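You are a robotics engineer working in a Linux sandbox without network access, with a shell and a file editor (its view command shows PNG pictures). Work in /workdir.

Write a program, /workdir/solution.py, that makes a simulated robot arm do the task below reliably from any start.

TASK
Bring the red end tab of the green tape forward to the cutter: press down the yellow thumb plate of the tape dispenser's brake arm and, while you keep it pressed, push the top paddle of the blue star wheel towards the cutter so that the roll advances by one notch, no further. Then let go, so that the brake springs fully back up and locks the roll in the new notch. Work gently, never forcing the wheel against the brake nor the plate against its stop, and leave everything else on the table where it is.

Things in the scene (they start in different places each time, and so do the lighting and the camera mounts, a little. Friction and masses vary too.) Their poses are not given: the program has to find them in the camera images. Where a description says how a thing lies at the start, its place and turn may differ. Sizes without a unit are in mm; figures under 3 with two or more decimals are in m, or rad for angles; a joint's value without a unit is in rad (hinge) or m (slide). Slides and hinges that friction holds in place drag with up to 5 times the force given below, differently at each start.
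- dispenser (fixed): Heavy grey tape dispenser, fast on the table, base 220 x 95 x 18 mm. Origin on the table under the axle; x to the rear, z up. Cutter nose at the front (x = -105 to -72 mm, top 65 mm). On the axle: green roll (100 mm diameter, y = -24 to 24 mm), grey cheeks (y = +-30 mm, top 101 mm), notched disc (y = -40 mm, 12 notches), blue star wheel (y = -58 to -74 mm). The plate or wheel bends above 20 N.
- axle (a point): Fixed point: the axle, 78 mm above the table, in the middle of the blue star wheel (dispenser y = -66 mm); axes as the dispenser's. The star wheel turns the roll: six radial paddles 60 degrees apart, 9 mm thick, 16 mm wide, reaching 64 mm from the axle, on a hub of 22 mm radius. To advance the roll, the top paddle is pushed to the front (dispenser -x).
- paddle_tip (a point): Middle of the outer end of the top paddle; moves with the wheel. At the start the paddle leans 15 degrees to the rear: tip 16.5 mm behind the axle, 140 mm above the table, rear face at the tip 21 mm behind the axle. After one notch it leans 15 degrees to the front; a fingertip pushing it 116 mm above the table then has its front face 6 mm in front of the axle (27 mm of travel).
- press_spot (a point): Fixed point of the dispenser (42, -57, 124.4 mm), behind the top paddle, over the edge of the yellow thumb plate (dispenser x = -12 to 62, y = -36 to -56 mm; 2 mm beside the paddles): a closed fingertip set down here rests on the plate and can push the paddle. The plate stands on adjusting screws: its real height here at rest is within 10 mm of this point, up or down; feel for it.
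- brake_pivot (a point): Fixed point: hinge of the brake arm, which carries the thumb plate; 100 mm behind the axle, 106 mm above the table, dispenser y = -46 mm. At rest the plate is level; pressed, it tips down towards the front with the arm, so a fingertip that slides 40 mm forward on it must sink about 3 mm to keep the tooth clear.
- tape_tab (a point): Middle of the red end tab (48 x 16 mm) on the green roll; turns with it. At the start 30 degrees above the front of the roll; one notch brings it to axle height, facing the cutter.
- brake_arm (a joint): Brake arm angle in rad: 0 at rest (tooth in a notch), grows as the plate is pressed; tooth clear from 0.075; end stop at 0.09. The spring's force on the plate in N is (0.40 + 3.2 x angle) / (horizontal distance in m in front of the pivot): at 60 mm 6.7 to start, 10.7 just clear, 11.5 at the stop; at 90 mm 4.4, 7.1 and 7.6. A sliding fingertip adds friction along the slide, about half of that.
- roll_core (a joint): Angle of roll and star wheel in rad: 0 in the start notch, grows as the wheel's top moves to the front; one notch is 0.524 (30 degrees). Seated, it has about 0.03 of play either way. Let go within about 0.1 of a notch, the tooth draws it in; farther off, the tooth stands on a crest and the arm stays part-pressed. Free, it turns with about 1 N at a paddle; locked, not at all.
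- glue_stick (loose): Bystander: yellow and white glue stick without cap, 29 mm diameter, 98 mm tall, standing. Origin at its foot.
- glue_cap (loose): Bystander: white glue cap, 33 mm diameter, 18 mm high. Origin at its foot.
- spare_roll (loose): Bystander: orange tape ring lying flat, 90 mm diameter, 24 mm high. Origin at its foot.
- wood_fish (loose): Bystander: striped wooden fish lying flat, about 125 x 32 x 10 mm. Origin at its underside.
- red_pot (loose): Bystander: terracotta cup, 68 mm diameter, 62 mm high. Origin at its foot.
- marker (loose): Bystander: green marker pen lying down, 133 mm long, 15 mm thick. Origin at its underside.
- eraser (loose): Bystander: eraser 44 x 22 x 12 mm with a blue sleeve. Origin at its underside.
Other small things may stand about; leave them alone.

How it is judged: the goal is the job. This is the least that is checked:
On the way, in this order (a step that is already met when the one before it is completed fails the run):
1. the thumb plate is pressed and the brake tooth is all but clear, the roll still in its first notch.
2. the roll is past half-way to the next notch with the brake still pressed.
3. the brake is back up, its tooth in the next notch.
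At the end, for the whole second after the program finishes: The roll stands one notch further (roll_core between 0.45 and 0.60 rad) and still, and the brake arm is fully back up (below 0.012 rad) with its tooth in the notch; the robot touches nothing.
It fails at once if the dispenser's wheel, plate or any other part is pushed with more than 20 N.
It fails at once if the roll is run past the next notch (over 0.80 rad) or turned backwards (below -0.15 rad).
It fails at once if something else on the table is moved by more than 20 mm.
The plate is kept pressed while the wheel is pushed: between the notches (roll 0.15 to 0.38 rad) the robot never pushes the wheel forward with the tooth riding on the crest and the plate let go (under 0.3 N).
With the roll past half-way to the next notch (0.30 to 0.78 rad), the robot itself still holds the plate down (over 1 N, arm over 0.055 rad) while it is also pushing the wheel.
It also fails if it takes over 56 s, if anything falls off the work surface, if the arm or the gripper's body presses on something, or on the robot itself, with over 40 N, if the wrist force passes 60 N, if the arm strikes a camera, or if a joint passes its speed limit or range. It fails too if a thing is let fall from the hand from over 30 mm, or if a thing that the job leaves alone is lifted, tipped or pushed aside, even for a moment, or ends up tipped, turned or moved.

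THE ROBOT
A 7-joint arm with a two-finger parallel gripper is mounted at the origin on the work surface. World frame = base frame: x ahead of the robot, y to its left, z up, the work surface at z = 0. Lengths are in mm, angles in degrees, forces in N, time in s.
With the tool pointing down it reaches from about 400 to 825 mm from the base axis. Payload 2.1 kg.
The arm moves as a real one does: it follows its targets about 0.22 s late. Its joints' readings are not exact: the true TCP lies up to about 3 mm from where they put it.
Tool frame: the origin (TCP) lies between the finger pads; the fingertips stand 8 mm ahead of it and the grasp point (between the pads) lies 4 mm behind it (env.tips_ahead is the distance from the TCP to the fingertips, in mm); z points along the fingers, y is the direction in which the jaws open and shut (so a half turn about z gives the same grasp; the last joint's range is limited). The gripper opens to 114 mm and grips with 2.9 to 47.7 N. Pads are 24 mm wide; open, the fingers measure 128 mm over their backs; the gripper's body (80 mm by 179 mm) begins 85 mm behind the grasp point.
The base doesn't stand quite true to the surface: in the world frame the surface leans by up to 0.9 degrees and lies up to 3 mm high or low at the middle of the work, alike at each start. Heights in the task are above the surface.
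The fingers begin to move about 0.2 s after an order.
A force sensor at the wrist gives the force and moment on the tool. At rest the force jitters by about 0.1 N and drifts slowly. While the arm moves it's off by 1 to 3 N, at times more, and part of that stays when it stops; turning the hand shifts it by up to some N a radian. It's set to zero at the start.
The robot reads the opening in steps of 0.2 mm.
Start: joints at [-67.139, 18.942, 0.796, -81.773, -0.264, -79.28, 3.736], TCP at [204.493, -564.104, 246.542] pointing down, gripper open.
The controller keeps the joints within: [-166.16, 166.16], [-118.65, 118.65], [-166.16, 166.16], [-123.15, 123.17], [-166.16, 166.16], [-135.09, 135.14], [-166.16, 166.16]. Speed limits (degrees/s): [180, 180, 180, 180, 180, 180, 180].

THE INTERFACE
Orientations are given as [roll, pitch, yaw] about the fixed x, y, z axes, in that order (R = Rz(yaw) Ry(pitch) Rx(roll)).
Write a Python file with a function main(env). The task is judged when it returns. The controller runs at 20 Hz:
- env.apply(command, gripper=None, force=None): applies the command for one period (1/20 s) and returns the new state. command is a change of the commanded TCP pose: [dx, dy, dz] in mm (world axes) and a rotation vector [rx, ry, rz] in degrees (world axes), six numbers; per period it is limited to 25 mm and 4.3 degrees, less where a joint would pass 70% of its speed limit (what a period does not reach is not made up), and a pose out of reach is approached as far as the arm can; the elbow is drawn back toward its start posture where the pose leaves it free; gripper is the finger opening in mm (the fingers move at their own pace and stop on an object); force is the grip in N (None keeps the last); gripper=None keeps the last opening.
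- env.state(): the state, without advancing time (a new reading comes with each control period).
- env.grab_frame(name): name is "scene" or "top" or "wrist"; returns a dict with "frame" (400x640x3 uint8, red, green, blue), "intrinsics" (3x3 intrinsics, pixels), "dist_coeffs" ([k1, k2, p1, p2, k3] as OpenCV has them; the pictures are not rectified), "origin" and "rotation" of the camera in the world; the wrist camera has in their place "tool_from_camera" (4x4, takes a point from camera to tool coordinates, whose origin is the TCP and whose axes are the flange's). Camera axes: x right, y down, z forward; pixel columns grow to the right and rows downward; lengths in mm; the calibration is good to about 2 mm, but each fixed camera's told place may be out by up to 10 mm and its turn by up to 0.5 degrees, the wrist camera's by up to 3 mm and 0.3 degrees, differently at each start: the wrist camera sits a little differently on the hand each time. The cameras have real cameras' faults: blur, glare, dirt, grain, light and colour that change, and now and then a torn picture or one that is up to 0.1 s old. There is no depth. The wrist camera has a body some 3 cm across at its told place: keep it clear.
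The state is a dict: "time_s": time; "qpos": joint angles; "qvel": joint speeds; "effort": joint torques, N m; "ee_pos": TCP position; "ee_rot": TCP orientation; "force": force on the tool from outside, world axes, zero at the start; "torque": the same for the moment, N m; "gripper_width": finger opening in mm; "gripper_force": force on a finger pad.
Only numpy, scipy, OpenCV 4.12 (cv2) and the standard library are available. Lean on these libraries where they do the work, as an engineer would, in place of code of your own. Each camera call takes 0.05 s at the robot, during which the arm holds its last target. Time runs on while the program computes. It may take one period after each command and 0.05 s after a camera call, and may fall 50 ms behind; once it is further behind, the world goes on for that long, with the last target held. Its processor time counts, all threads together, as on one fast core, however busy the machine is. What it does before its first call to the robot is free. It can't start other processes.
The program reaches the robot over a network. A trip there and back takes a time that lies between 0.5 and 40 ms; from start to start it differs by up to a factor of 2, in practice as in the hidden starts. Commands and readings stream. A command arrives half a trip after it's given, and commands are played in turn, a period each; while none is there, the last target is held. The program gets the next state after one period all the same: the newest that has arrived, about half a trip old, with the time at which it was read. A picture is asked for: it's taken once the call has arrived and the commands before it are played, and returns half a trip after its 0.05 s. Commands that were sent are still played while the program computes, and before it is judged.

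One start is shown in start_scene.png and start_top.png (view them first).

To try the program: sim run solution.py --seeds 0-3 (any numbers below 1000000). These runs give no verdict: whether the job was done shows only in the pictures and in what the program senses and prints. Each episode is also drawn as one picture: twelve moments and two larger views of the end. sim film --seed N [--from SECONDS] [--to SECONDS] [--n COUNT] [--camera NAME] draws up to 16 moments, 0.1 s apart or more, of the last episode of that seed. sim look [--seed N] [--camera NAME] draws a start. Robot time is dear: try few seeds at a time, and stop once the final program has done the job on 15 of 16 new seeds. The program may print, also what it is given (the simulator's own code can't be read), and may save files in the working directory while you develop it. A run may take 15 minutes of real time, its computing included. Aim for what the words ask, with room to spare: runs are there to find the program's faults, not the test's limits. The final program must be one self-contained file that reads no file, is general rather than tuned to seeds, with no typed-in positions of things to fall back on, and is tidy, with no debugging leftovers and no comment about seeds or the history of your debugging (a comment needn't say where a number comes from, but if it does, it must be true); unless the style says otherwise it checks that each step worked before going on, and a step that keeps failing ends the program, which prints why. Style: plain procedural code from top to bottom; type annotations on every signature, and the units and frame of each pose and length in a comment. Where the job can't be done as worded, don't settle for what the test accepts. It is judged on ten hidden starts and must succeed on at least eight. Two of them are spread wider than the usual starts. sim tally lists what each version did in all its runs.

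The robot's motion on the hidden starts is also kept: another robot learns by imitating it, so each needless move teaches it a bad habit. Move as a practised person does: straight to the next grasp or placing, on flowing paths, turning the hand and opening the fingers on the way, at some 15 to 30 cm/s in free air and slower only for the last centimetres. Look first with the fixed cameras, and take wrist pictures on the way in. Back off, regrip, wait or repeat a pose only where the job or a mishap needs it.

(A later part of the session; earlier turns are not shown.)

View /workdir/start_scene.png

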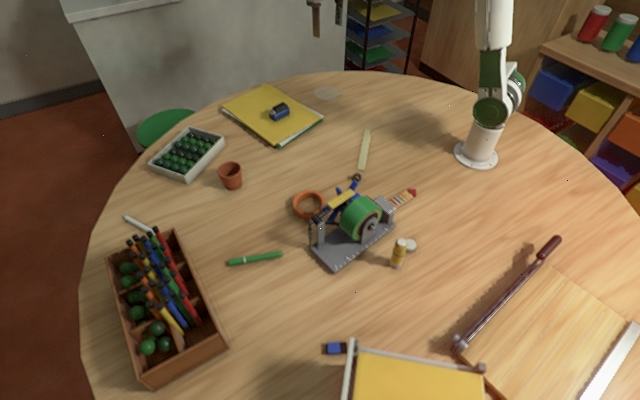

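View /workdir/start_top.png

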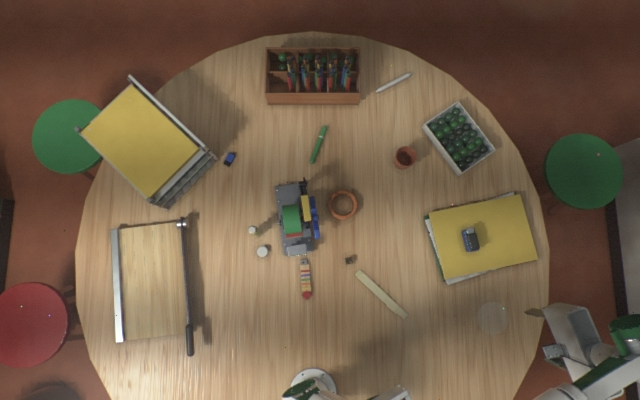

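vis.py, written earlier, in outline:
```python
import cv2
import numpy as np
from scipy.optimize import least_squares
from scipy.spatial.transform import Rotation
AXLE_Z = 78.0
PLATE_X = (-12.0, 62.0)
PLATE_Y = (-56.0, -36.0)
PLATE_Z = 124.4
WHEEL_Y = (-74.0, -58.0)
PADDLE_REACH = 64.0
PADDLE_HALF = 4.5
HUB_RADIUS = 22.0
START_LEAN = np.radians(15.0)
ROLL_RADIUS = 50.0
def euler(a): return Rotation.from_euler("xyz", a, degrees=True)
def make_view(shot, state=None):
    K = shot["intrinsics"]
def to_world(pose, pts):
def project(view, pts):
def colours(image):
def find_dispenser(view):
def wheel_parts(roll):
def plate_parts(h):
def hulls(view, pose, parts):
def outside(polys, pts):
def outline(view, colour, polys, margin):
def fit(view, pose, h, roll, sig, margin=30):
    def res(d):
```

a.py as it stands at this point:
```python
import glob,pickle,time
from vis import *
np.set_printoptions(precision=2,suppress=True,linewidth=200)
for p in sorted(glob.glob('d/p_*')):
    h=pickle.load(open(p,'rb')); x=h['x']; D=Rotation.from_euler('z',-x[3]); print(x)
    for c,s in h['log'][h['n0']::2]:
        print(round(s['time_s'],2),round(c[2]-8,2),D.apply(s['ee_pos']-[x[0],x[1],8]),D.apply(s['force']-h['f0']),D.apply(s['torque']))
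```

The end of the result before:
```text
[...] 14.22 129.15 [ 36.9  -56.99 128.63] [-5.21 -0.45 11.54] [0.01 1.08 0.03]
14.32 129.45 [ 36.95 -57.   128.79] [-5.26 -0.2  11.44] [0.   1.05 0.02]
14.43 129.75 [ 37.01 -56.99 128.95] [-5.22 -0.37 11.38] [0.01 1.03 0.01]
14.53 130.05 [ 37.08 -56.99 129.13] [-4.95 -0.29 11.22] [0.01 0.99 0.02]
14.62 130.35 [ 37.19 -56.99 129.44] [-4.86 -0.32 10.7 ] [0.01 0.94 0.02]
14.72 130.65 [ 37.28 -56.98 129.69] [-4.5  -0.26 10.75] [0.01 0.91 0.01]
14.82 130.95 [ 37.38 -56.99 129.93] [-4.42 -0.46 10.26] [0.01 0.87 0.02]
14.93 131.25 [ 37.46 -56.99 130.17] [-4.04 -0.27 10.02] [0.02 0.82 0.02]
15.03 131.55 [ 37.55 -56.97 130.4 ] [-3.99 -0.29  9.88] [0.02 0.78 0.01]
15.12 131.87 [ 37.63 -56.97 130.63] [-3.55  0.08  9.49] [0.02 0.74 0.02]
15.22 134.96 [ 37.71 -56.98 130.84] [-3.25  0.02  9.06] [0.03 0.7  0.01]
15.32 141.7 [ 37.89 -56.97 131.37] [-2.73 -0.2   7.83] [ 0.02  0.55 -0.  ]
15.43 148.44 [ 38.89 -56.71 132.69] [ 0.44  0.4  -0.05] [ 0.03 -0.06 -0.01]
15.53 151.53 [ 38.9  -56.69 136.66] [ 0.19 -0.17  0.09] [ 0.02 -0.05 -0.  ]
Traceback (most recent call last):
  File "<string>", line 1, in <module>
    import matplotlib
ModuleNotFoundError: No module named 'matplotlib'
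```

```bash
cd /workdir; cat > a.py <<'E'
import glob,pickle,time
from vis import *
np.set_printoptions(precision=3,suppress=True,linewidth=200)
H=[pickle.load(open(p,'rb')) for p in sorted(glob.glob('d/p_*'))]
rows=[]
for h in H:
    s,p=find_dispenser(make_view(h['top'])); print(s,p); ims=[]
    for f,s in h['pics']:
        v=make_view(f,s); t=time.time()
        x,a,b,bl,ye=fit(v,p,PLATE_Z,0,np.array([10,10,4,.1,6,.03])); print(x,round(a,2),round(b,2),round(time.time()-t,3), x[2]+x[4])
        ims.append(draw(v,x,bl,ye)[400:1000,560:1420])
    rows.append(np.hstack(ims))
cv2.imwrite('d/m.png',np.vstack(rows))
E
python3 a.py
```

View /workdir/d/m.png

```text
0.4433872925244182 [476.522 151.858   0.     -0.14 ]
[477.192 151.883 -11.672  -0.114 123.1    -0.039] 0.36 0.93 0.099 111.42792866689116
[478.197 148.329   1.501  -0.128 111.916  -0.016] 0.48 0.32 0.157 113.41723300301709
0.652306141540302 [520.435  42.012   0.     -0.279]
[527.22   43.733  -5.63   -0.27  136.93   -0.015] 0.69 1.0 0.115 131.30025972855952
[524.286  42.03    2.274  -0.258 125.78   -0.018] 0.68 0.63 0.11 128.05379789261295
```

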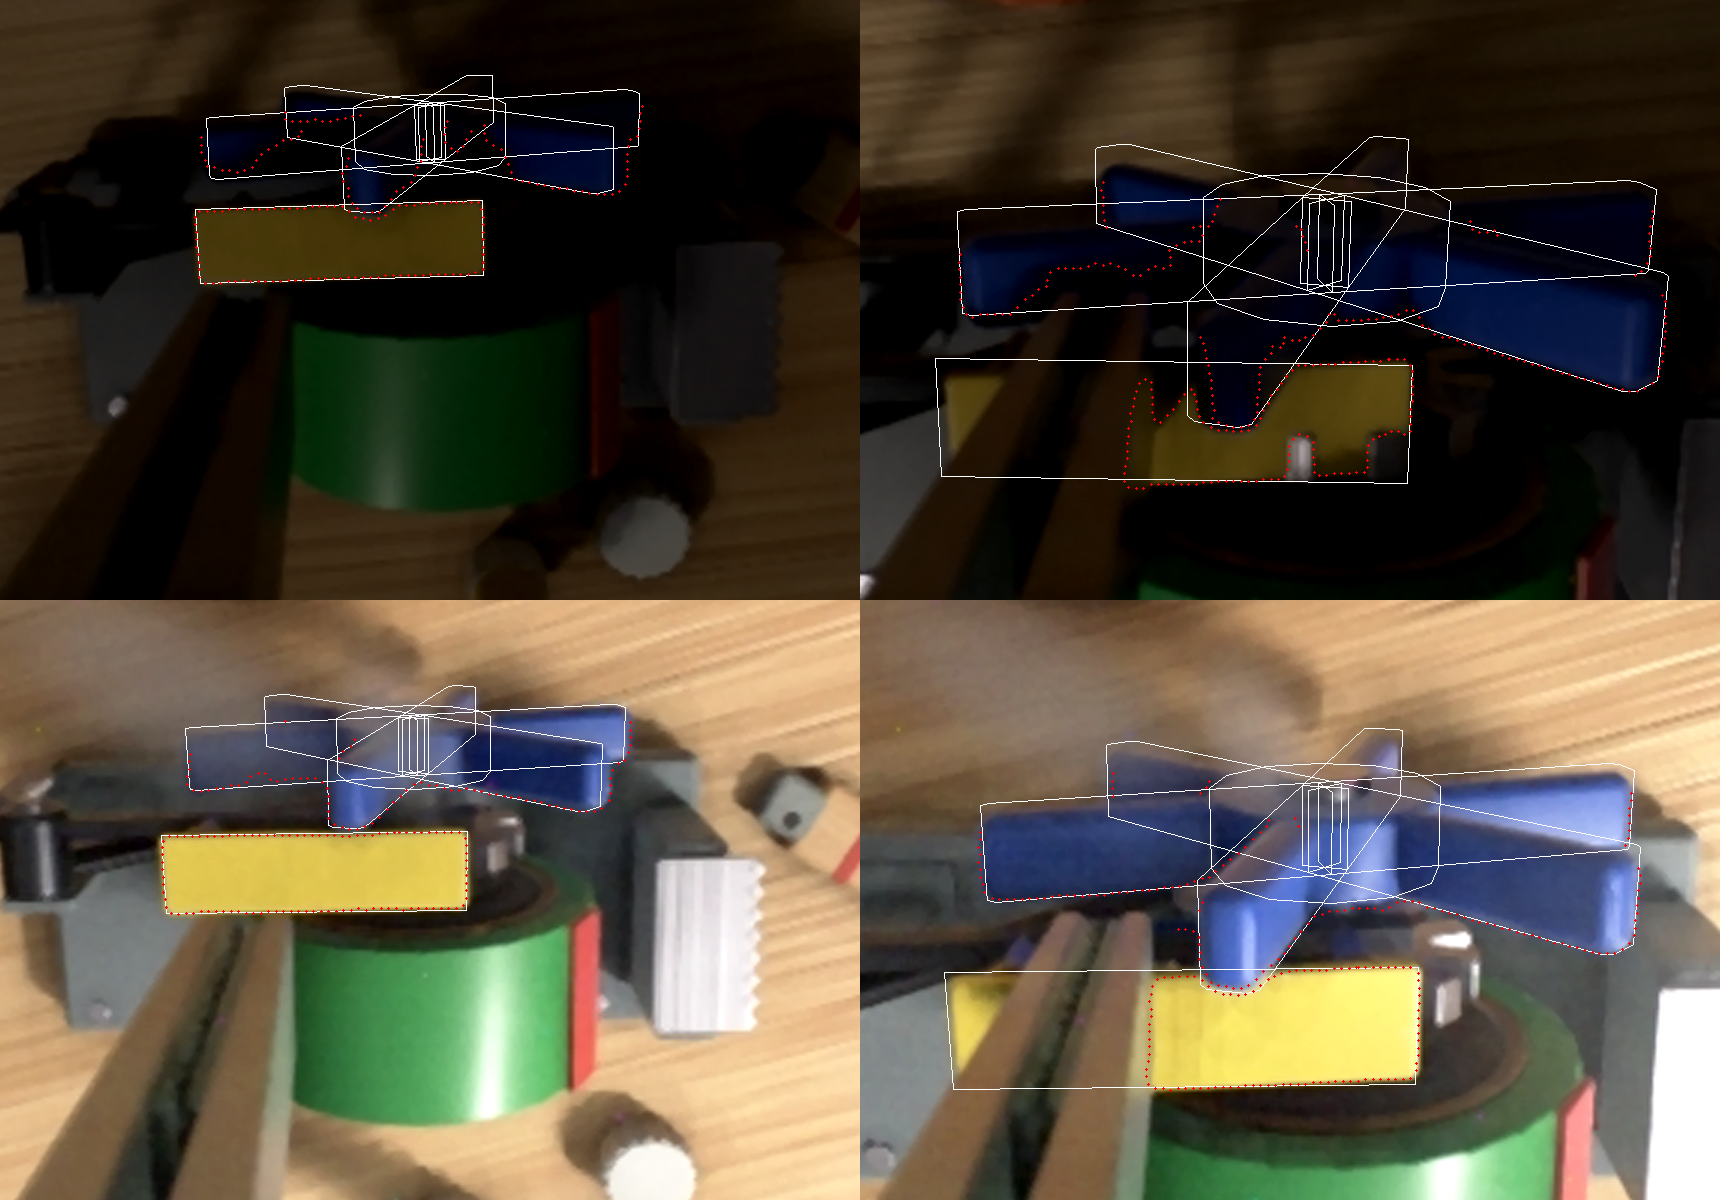

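```bash
cd /workdir; cat > solution.py <<'E'
"""Advance the tape dispenser's roll by one notch with the closed fingertips.

The top camera finds the dispenser and a wrist picture on the way in refines it. The fingertips
feel for the thumb plate, press it to just short of its stop and slide forward on it, pushing the
top paddle. The wrist camera measures the wheel during the stroke and after letting go.

Lengths are in mm, angles in rad, forces in N and times in s.
World frame: the robot's base frame. Dispenser frame: origin on the table under the axle, x to
the rear, z up. A dispenser pose is (x, y, z, yaw) of that frame in the world frame.
"""
from collections import deque
from dataclasses import dataclass, field
from typing import Any

import cv2
import numpy as np
from scipy.optimize import least_squares
from scipy.spatial.transform import Rotation

# The dispenser (mm, dispenser frame).
AXLE_Z = 78.0
ROLL_RADIUS = 50.0
WHEEL_Y = (-74.0, -58.0)
HUB_RADIUS = 22.0
PADDLE_REACH = 64.0
PADDLE_HALF = 4.5  # half of a paddle's thickness
PADDLE_BEVEL = 1.5
PLATE_X = (-12.0, 62.0)
PLATE_Y = (-56.0, -36.0)
PLATE_Z = 124.4  # nominal height at rest
PLATE_Z_RANGE = 10.0
PIVOT_X, PIVOT_Z = 100.0, 106.0

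# Its joints (rad).
START_LEAN = np.radians(15.0)  # of the top paddle, to the rear
NOTCH = np.radians(30.0)
BRAKE_HELD = 0.084  # between tooth clear (0.075) and the end stop (0.09)
STOP_MOMENT = 688.0  # N mm, of the spring at the end stop

# The closed fingertips (mm).
TIP_HALF = 7.0  # from their middle to the pushing face
TIP_BEARING = 2.0  # from their middle, rearward, to where the tipped plate bears on them

# The stroke (mm, dispenser frame, for the middle of the fingertips).
TOUCH_X, TOUCH_Y = 41.0, -57.5
PRESSED_X = 37.0  # the brake is clear here, before the paddle is reached
LOOK_Z = 205.0
CLEAR_Z = 175.0

PERIOD = 0.05  # s
TRAVEL_SPEED = 290.0  # mm/s
FEEL_SPEED = 10.0  # mm/s
PUSH_SPEED = 12.0  # mm/s
ACCELERATION = 600.0  # mm/s^2
TURN_RATE = 0.6  # rad/s
GRIP = 45.0  # N
TOUCH_FORCE = 3.0  # N


class StepFailed(Exception):
    """A step did not work; the message says why."""


@dataclass
class Arm:
    """The arm's commanded and sensed state. Points are the fingertips', in mm, world frame."""

    env: Any
    state: dict
    aim: np.ndarray  # where the fingertips should be
    sent: np.ndarray  # the position last commanded
    expected: np.ndarray  # where a rigid arm would be by now, given its lag
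    rotation: Rotation  # commanded hand orientation, world frame
    goal_rotation: Rotation
    in_transit: deque  # commanded positions that the arm has not yet begun to follow
    velocity: np.ndarray = field(default_factory=lambda: np.zeros(3))  # of the aim, mm/s
    give: np.ndarray = field(default_factory=lambda: np.zeros(3))  # sensed less expected position
    force_zero: np.ndarray = field(default_factory=lambda: np.zeros(3))  # N, world frame


@dataclass
class View:
    """A rectified picture and its camera."""

    image: np.ndarray
    intrinsics: np.ndarray  # pixels
    origin: np.ndarray  # mm, world frame
    rotation: np.ndarray  # camera axes to world axes


# ---------------------------------------------------------------- geometry


def from_angles(degrees: np.ndarray) -> Rotation:
    """Rotation for the interface's [roll, pitch, yaw] in degrees."""
    return Rotation.from_euler("xyz", degrees, degrees=True)


def axes(pose: np.ndarray) -> np.ndarray:
    """The dispenser's axes in the world frame, as rows."""
    cos, sin = np.cos(pose[3]), np.sin(pose[3])
    return np.array([[cos, sin, 0.0], [-sin, cos, 0.0], [0.0, 0.0, 1.0]])


def to_world(pose: np.ndarray, points: Any) -> np.ndarray:
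    """Points (mm) from the dispenser frame to the world frame."""
    return np.asarray(points) @ axes(pose) + pose[:3]


def to_dispenser(pose: np.ndarray, point: np.ndarray) -> np.ndarray:
    """A point (mm) from the world frame to the dispenser frame."""
    return axes(pose) @ (point - pose[:3])


def hand_rotation(pose: np.ndarray) -> Rotation:
    """Hand pointing down, jaws along the dispenser, camera on the wheel's side (world frame)."""
    return Rotation.from_euler("xyz", [np.pi, 0.0, pose[3] - np.pi / 2])


def pushing_x(roll: float, tip_z: float) -> float:
    """x of fingertips at height tip_z that touch the forward-leaning paddle (mm, dispenser frame)."""
    lean = START_LEAN - roll
    return (tip_z - AXLE_Z) * np.tan(lean) + PADDLE_HALF / np.cos(lean) + TIP_HALF


def wheel_parts(roll: float) -> list[np.ndarray]:
    """Corners (mm, dispenser frame) of the star wheel's convex parts at a roll angle."""
    profile = [(0.0, PADDLE_HALF), (PADDLE_REACH - PADDLE_BEVEL, PADDLE_HALF),
               (PADDLE_REACH, PADDLE_HALF - PADDLE_BEVEL)]
    paddle = np.array([(side * half, y, radius)
                       for radius, half in profile for side in (-1, 1) for y in WHEEL_Y])
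    leans = START_LEAN - roll + np.arange(6) * np.pi / 3
    turns = Rotation.from_rotvec(np.outer(leans, [0, 1, 0])).as_matrix()
    hub = np.array([(0.0, y, HUB_RADIUS) for y in WHEEL_Y])
    parts = [paddle @ turn.T for turn in turns] + [np.vstack([hub @ turn.T for turn in turns])]
    return [part + (0.0, 0.0, AXLE_Z) for part in parts]


def plate_parts(plate_z: float) -> list[np.ndarray]:
    """Corners (mm, dispenser frame) of the thumb plate at rest."""
    return [np.array([(x, y, plate_z) for x in PLATE_X for y in PLATE_Y])]


# ---------------------------------------------------------------- vision


def take_view(env: Any, camera: str) -> View:
    """Take a picture and work out where its camera was."""
    shot = env.grab_frame(camera)
    image = cv2.medianBlur(shot["frame"], 3)
    if np.any(shot["dist_coeffs"]):
        image = cv2.undistort(image, shot["intrinsics"], shot["dist_coeffs"])
    if camera != "wrist":
        return View(image, shot["intrinsics"], shot["origin"], from_angles(shot["rotation"]).as_matrix())
    state, mount = env.state(), shot["tool_from_camera"]
    hand = from_angles(state["ee_rot"]).as_matrix()
    return View(image, shot["intrinsics"], state["ee_pos"] + hand @ mount[:3, 3], hand @ mount[:3, :3])


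def project(view: View, points: np.ndarray) -> np.ndarray:
    """Pixels of points (mm, world frame)."""
    rays = (points - view.origin) @ view.rotation @ view.intrinsics.T
    return rays[..., :2] / rays[..., 2:]


def search_dispenser(view: View) -> tuple[float, np.ndarray]:
    """Try the dispenser's colour pattern on every green blob; the best score (0-1) and its pose."""
    red, green, blue = cv2.split(view.image.astype(np.float32))
    scale = 0.25 * (np.maximum(np.maximum(red, green), blue) + 15.0)
    is_green = np.clip((green - np.maximum(red, blue)) / scale, 0, 1)
    is_blue = np.clip((blue - np.maximum(red, green)) / scale, 0, 1)
    is_yellow = np.clip((np.minimum(red, green) - blue) / scale - 0.8, 0, 1)
    # Each colour with points (mm, dispenser frame) that show it from above.
    pattern = [
        (is_green, [(x, y, AXLE_Z + np.sqrt(ROLL_RADIUS**2 - x**2))
                    for x in (-30, -10, 10, 30, 42) for y in (-16, 0, 16)]),
        (is_yellow, [(x, y, PLATE_Z) for x in np.linspace(-6, 56, 8) for y in (-50, -42)]),
        (is_blue, [(x, np.mean(WHEEL_Y), AXLE_Z + HUB_RADIUS) for x in np.linspace(-56, 56, 15)]),
    ]
    shifts = np.array([(x, y, 0, 0) for x in range(-12, 13, 4) for y in range(-12, 13, 4)])
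    _, _, stats, centres = cv2.connectedComponentsWithStats((is_green > 0.5).astype(np.uint8))
    areas = stats[:, cv2.CC_STAT_AREA]
    best_score, best_pose = 0.0, np.zeros(4)
    for pixel in centres[(areas > 120) & (areas < 1200)]:
        ray = view.rotation @ np.linalg.solve(view.intrinsics, [*pixel, 1.0])
        centre = view.origin + ray * (AXLE_Z + 0.75 * ROLL_RADIUS - view.origin[2]) / ray[2]
        for yaw in np.radians(np.arange(-180, 180, 4)):
            pose = np.array([centre[0], centre[1], 0.0, yaw])
            scores = np.ones(len(shifts))
            for colour, points in pattern:
                pixels = project(view, to_world(pose, points) + shifts[:, None, :3])
                scores *= cv2.remap(colour, pixels.astype(np.float32), None, cv2.INTER_LINEAR).mean(1)
            if scores.max() > best_score:
                best_score, best_pose = scores.max(), pose + shifts[scores.argmax()]
    return best_score, best_pose


def silhouettes(view: View, pose: np.ndarray, parts: list[np.ndarray]) -> list[np.ndarray]:
    """Outlines in pixels of convex parts (mm, dispenser frame)."""
    corners = [project(view, to_world(pose, part)) for part in parts]
    return [c[cv2.convexHull(c.astype(np.float32), returnPoints=False).ravel()] for c in corners]


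def distance_outside(polygons: list[np.ndarray], pixels: np.ndarray) -> np.ndarray:
    """Signed distance of pixels from the union of convex polygons, negative inside."""
    distances = []
    for polygon in polygons:
        edges = np.diff(polygon, axis=0, append=polygon[:1])
        normals = edges[:, ::-1] * (1, -1) / np.hypot(edges[:, :1], edges[:, 1:])
        distances.append((pixels @ normals.T - (polygon * normals).sum(1)).max(1))
    return np.min(distances, axis=0)


def seen_outline(view: View, colour: str, polygons: list[np.ndarray]) -> np.ndarray:
    """Pixels on the outline of the "blue" or "yellow" region near the expected polygons."""
    corners, size = np.vstack(polygons), np.array(view.image.shape[1::-1])
    low = np.clip(corners.min(0) - 30, 0, size - 10).astype(int)
    high = np.clip(corners.max(0) + 30, 10, size).astype(int)
    crop = cv2.resize(view.image[low[1]:high[1], low[0]:high[0]], None, fx=2, fy=2).astype(np.float32)
    red, green, blue = cv2.split(crop)
    if colour == "blue":
        strength = (blue - np.maximum(red, green)) / np.sqrt(blue + 10.0)
    else:
        strength = np.minimum(red, green) - blue - np.abs(red - green)
    area = 4 * sum(cv2.contourArea(polygon.astype(np.float32)) for polygon in polygons)
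    level = np.quantile(strength[::2, ::2], 1 - min(0.9, 0.25 * area / strength.size))
    mask = cv2.morphologyEx((strength > 0.42 * level).astype(np.uint8), cv2.MORPH_OPEN, np.ones((5, 5)))
    contours = cv2.findContours(mask, cv2.RETR_EXTERNAL, cv2.CHAIN_APPROX_NONE)[0]
    least_area = (0.02 if colour == "blue" else 0.3) * area
    points = np.vstack([np.empty((0, 2), int)]
                       + [c[::5, 0] for c in contours if cv2.contourArea(c) > least_area])
    if colour == "blue":
        # The wheel's outer face mirrors the table, so its upper edges in the picture are unreliable.
        smooth = cv2.GaussianBlur(mask.astype(np.float32), (0, 0), 2.5)
        across, down = (cv2.Sobel(smooth, -1, *order)[points[:, 1], points[:, 0]] for order in ((1, 0), (0, 1)))
        points = points[down < 0.5 * np.abs(across)]
    return (points + 0.5) / 2 - 0.5 + low


def fit_outlines(misfit: Any, guess: np.ndarray, spread: np.ndarray) -> tuple[np.ndarray, float]:
    """Robustly fit parameters near a guess; they and the number of outline pixels that agree."""

    def residuals(change: np.ndarray) -> np.ndarray:
        return np.r_[misfit(guess + change * spread), np.repeat(change / 3, 36)]

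    change = np.zeros(len(guess))
    for tolerance in (5.0, 1.0):  # pixels
        change = least_squares(residuals, change, loss="cauchy", f_scale=tolerance,
                               max_nfev=12, xtol=1e-2, ftol=1e-3).x
    fitted = guess + change * spread
    return fitted, float(np.sum(np.abs(misfit(fitted)) < 1.5))


def fit_dispenser(view: View, pose: np.ndarray) -> tuple[np.ndarray, float] | None:
    """Refined pose and plate height (mm, dispenser frame) from a wrist view; None if unclear."""
    wheel = wheel_parts(0.0)
    blue = seen_outline(view, "blue", silhouettes(view, pose, wheel))
    yellow = seen_outline(view, "yellow", silhouettes(view, pose, plate_parts(PLATE_Z)))

    def misfit(values: np.ndarray) -> np.ndarray:
        return np.r_[distance_outside(silhouettes(view, values[:4], wheel), blue),
                     distance_outside(silhouettes(view, values[:4], plate_parts(values[4])), yellow)]

    fitted, agreeing = fit_outlines(misfit, np.r_[pose, PLATE_Z], np.array([25.0, 25.0, 2.0, 0.2, 15.0]))
    if agreeing < max(70, 0.45 * (len(blue) + len(yellow))):
        return None
    return fitted[:4], fitted[4]


def fit_roll(view: View, pose: np.ndarray, guess: float) -> float | None:
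    """The roll's angle from a wrist view; None if unclear."""
    blue = seen_outline(view, "blue", silhouettes(view, pose, wheel_parts(guess)))

    def misfit(values: np.ndarray) -> np.ndarray:
        return distance_outside(silhouettes(view, np.r_[values[:3], pose[3]], wheel_parts(values[3])), blue)

    fitted, agreeing = fit_outlines(misfit, np.r_[pose[:3], guess], np.array([3.0, 3.0, 3.0, 0.5]))
    return fitted[3] if agreeing >= max(35, 0.4 * len(blue)) else None


# ---------------------------------------------------------------- motion


def fingertips(env: Any, state: dict) -> np.ndarray:
    """The sensed middle of the fingertips (mm, world frame)."""
    return state["ee_pos"] + from_angles(state["ee_rot"]).apply([0.0, 0.0, env.tips_ahead])


def start_arm(env: Any) -> Arm:
    """The arm as it stands."""
    state = env.state()
    tips, rotation = fingertips(env, state), from_angles(state["ee_rot"])
    return Arm(env, state, tips, tips, tips, rotation, rotation, deque([tips, tips]))


def sense(arm: Arm, pose: np.ndarray) -> tuple[np.ndarray, np.ndarray]:
    """The fingertips' position (mm) and the force on them (N), both in the dispenser frame."""
    force = axes(pose) @ (arm.state["force"] - arm.force_zero)
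    return to_dispenser(pose, fingertips(arm.env, arm.state)), force


def command(arm: Arm, aim: np.ndarray) -> None:
    """Aim the fingertips at a point (mm, world frame) for one period, making up for the arm's give."""
    turn = 0.2 * (arm.goal_rotation * arm.rotation.inv()).as_rotvec()
    turn *= min(1.0, TURN_RATE * PERIOD / max(np.linalg.norm(turn), 1e-9))
    target = aim - arm.give
    arm.state = arm.env.apply(np.r_[target - arm.sent, np.degrees(turn)], gripper=0.0, force=GRIP)
    arm.velocity, arm.aim, arm.sent = (aim - arm.aim) / PERIOD, aim, target
    arm.rotation = Rotation.from_rotvec(turn) * arm.rotation
    arm.in_transit.append(target)
    arm.expected = arm.expected + 0.28 * (arm.in_transit.popleft() - arm.expected)
    if np.linalg.norm(target - arm.expected) < 12.0:  # the lag model is only exact enough when slow
        arm.give = arm.give + 0.15 * (fingertips(arm.env, arm.state) - arm.expected - arm.give)


def steer(arm: Arm, velocity: np.ndarray) -> None:
    """Move for one period, easing towards a velocity (mm/s, world frame)."""
    change = velocity - arm.velocity
    change *= min(1.0, ACCELERATION * PERIOD / max(np.linalg.norm(change), 1e-9))
    command(arm, arm.aim + (arm.velocity + change) * PERIOD)


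def closing(gap: np.ndarray, top_speed: float) -> np.ndarray:
    """Velocity (mm/s) that closes a gap (mm) and comes smoothly to rest."""
    distance = max(np.linalg.norm(gap), 1e-9)
    return gap / distance * min(top_speed, np.sqrt(0.9 * ACCELERATION * distance), 7.0 * distance)


# ---------------------------------------------------------------- the job


def find_dispenser(env: Any) -> np.ndarray:
    """The dispenser's rough pose from the top camera."""
    for _ in range(4):
        score, pose = search_dispenser(take_view(env, "top"))
        if score > 0.1:
            return pose
    raise StepFailed("the top camera does not show the dispenser")


def fly_in(arm: Arm, pose: np.ndarray) -> None:
    """Cross the table, closing and turning the hand, and curve down over the thumb plate."""
    arm.goal_rotation = hand_rotation(pose)
    goal = to_world(pose, [TOUCH_X, TOUCH_Y, LOOK_Z])
    for _ in range(200):
        gap = goal - arm.aim
        sinking = -45.0 * np.clip(1.0 - np.linalg.norm(gap[:2]) / 120.0, 0.0, 1.0)  # mm/s
        steer(arm, np.r_[closing(gap[:2], TRAVEL_SPEED), max(sinking, 7.0 * gap[2])])
        if np.linalg.norm((goal - fingertips(arm.env, arm.state))[:2]) < 8.0:
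            return
    raise StepFailed("the arm does not get over the dispenser")


def look_closely(arm: Arm, pose: np.ndarray) -> tuple[np.ndarray, float]:
    """The dispenser's exact pose and the plate's rough height (mm, dispenser frame)."""
    for _ in range(5):
        fitted = fit_dispenser(take_view(arm.env, "wrist"), pose)
        if fitted is not None:
            return fitted
    raise StepFailed("the wrist camera does not show the plate and the wheel")


def touch_plate(arm: Arm, pose: np.ndarray, plate_z: float) -> float:
    """Come down on the plate, expected near plate_z; its height as felt (mm, dispenser frame)."""
    arm.goal_rotation = hand_rotation(pose)
    slow_from = to_world(pose, [TOUCH_X, TOUCH_Y, plate_z + 5.0])
    free_forces: deque = deque(maxlen=12)
    while True:
        gap = slow_from - arm.aim
        steer(arm, np.r_[closing(gap[:2], 60.0), -np.clip(FEEL_SPEED - 3.5 * gap[2], FEEL_SPEED, 120.0)])
        free_forces.append(arm.state["force"])
        arm.force_zero = np.median(free_forces, axis=0)
        tips, force = sense(arm, pose)
        if force[2] > TOUCH_FORCE:
            break
        if tips[2] < PLATE_Z - PLATE_Z_RANGE - 9.0:
            raise StepFailed("the fingertips found no plate")
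    return tips[2]


def press_and_push(arm: Arm, pose: np.ndarray, plate_z: float) -> None:
    """Press the plate, felt at plate_z (mm, dispenser frame), and push the wheel to the next notch."""
    x, y, z = to_dispenser(pose, arm.aim)
    held = lambda x: plate_z - 0.3 - BRAKE_HELD * (PIVOT_X - x - TIP_BEARING)
    z0, x0 = z, x
    for u in np.linspace(0, 1, 17)[1:]:
        x = x0 + (PRESSED_X - x0) * u
        z = z0 + (held(PRESSED_X) - z0) * np.sin(u * np.pi / 2)
        command(arm, to_world(pose, [x, y, z]))
    end = pushing_x(NOTCH, held(0.0)) + 1.0
    k = 0
    while x > end:
        k += 1
        x = max(end, x - min(PUSH_SPEED, 4 + k) * PERIOD)
        command(arm, to_world(pose, [x, y, held(x)]))
        if np.linalg.norm(sense(arm, pose)[1]) > 18: raise StepFailed("force")
        if k % 10 == 0: arm.env.grab_frame("wrist")
    for _ in range(10): command(arm, arm.aim)
    arm.env.grab_frame("wrist")
    f = sense(arm, pose)[1][2]
    for _ in range(40):
        command(arm, arm.aim - [0, 0, 0.08])
        if sense(arm, pose)[1][2] > f + 3: break


def let_go(arm: Arm, pose: np.ndarray) -> None:
    """Let the plate rise, then lift clear of the wheel."""
    start = to_dispenser(pose, arm.aim)
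    while (z := to_dispenser(pose, arm.aim)[2]) < CLEAR_Z - 0.5:
        if z < start[2] + 10.0:
            steer(arm, np.array([6.0, 0.0, 25.0]) @ axes(pose))
        else:
            steer(arm, closing(np.array([0.0, 0.0, CLEAR_Z - z]), 150.0))


def main(env: Any) -> None:
    """Do the job, or print why it could not be done."""
    pose = find_dispenser(env)
    arm = start_arm(env)
    fly_in(arm, pose)
    print(pose)
    pose, plate_z = look_closely(arm, pose)
    print(pose, plate_z); env.pose = pose
    plate_z = touch_plate(arm, pose, plate_z)
    print(plate_z); env.plate_z = plate_z
    try:
        press_and_push(arm, pose, plate_z)
    except StepFailed as e: print(e)
    let_go(arm, pose)
    print(fit_roll(take_view(env, "wrist"), pose, NOTCH))
E
cat > wrap.py <<'E'

_main=main
class Rec:
    def __init__(s,env): s.e=env; s.tips_ahead=env.tips_ahead; s.log=[]; s.pics=[]; s.c=np.zeros(3)
    def state(s): return s.e.state()
    def apply(s,c,**k):
        st=s.e.apply(c,**k); s.c=s.c+c[:3]; s.log.append((s.c,st)); return st
    def grab_frame(s,n):
        s0=s.e.state(); f=s.e.grab_frame(n); s.pics.append((n,f,s.e.state(),s0)); return f
def main(env):
    import pickle,time
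    r=Rec(env); calls=[]
    for name in ('find_dispenser','look_closely','touch_plate','fit_roll','fit_dispenser','search_dispenser'):
        def w(*a,_f=globals()[name],_n=name):
            o=_f(*a); calls.append((_n,env.state()['time_s'],o)); return o
        globals()[name]=w
    try: _main(r)
    finally:
        n='d/r_%d.pkl'%time.time_ns(); print(n)
        pickle.dump(dict(log=r.log,pics=r.pics,calls=calls),open(n,'wb'))
E
cat > t.py <<'E'
import glob,pickle,time,sys
from solution import *
np.set_printoptions(precision=3,suppress=True,linewidth=200)
class E:
    tips_ahead=8.
    def __init__(s,f,st): s.f=f; s.st=st
    def grab_frame(s,n): return s.f
    def state(s): return s.st
def V(f,st=None): return take_view(E(f,st),'wrist' if 'tool_from_camera' in f else 'top')
def L(p): return pickle.load(open(p,'rb'))
def draw(v,pose,parts,pts,k=2):
    im=cv2.resize(np.uint8(255*(v.image[...,::-1]/255.)**.7),None,fx=k,fy=k,interpolation=cv2.INTER_CUBIC)
    for p in silhouettes(v,pose,parts): cv2.polylines(im,[np.round((p+.5)*k-.5).astype(np.int32)],True,(255,255,255),1)
    for p in pts: cv2.circle(im,tuple(np.round((p+.5)*k-.5).astype(int)),1,(0,0,255),-1)
    return im
E
cat > a.py <<'E'
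from t import *
for p in sorted(glob.glob('d/[hp]_*')):
    h=L(p); s,pose=search_dispenser(V(h['top'])); print(p,s,pose)
    for f,st in h['pics']:
        t=time.time(); r=fit_dispenser(V(f,st),pose); t=time.time()-t
        t1=time.time(); q=r and fit_roll(V(f,st),r[0],.15); print('  ',r,round(t,3),q,round(time.time()-t1,3))
E
python3 a.py
```

```text
d/h_1799215473439546282.pkl 0.47958666220384866 [534.536 -43.662   0.     -0.14 ]
   (array([535.96 , -36.011,  -1.186,  -0.147]), np.float64(130.01006781344563)) 0.077 -0.013089951509228842 0.064
   (array([535.453, -36.267,  -0.872,  -0.149]), np.float64(129.20787341197268)) 0.081 -0.01037921799384961 0.067
   (array([535.495, -36.456,  -0.707,  -0.151]), np.float64(129.50529936260432)) 0.083 -0.010600082388626447 0.064
d/h_1799215473754511335.pkl 0.668678233300343 [555.266 222.387   0.      0.349]
   (array([546.651, 224.975,  -1.546,   0.329]), np.float64(129.23344714149835)) 0.088 -0.015018183199924345 0.08
   (array([546.714, 224.982,  -2.079,   0.325]), np.float64(128.5924540705401)) 0.113 -0.012839327970247977 0.078
   (array([547.167, 225.127,  -1.384,   0.322]), np.float64(128.62400393319635)) 0.122 -0.010810893017586531 0.076
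d/h_1799215474822013354.pkl 0.5966749975700218 [559.778 -25.205   0.     -0.349]
   (array([570.477, -25.967,  -1.854,  -0.349]), np.float64(128.18498274159094)) 0.076 -0.020483154158538963 0.051
   (array([570.336, -26.014,  -3.246,  -0.353]), np.float64(128.62468660862328)) 0.076 -0.01642836135325218 0.051
   (array([570.368, -26.665,  -2.264,  -0.354]), np.float64(128.97027551646158)) 0.093 -0.01715437106743617 0.053
d/p_1799215694834547726.pkl 0.44348844109129115 [476.477 151.788   0.     -0.14 ]
   (array([476.524, 150.837,  -1.433,  -0.105]), np.float64(115.74374156437777)) 0.082 None 0.047
   None 0.098 None 0.0
d/p_1799215695611374649.pkl 0.6513179744877873 [520.382  41.981   0.     -0.279]
   (array([526.9  ,  42.877,  -0.041,  -0.271]), np.float64(134.25265113296848)) 0.068 -0.02291189142624092 0.052
   (array([524.751,  42.18 ,   1.76 ,  -0.262]), np.float64(125.74367801798748)) 0.082 -0.011291417773962253 0.087
```

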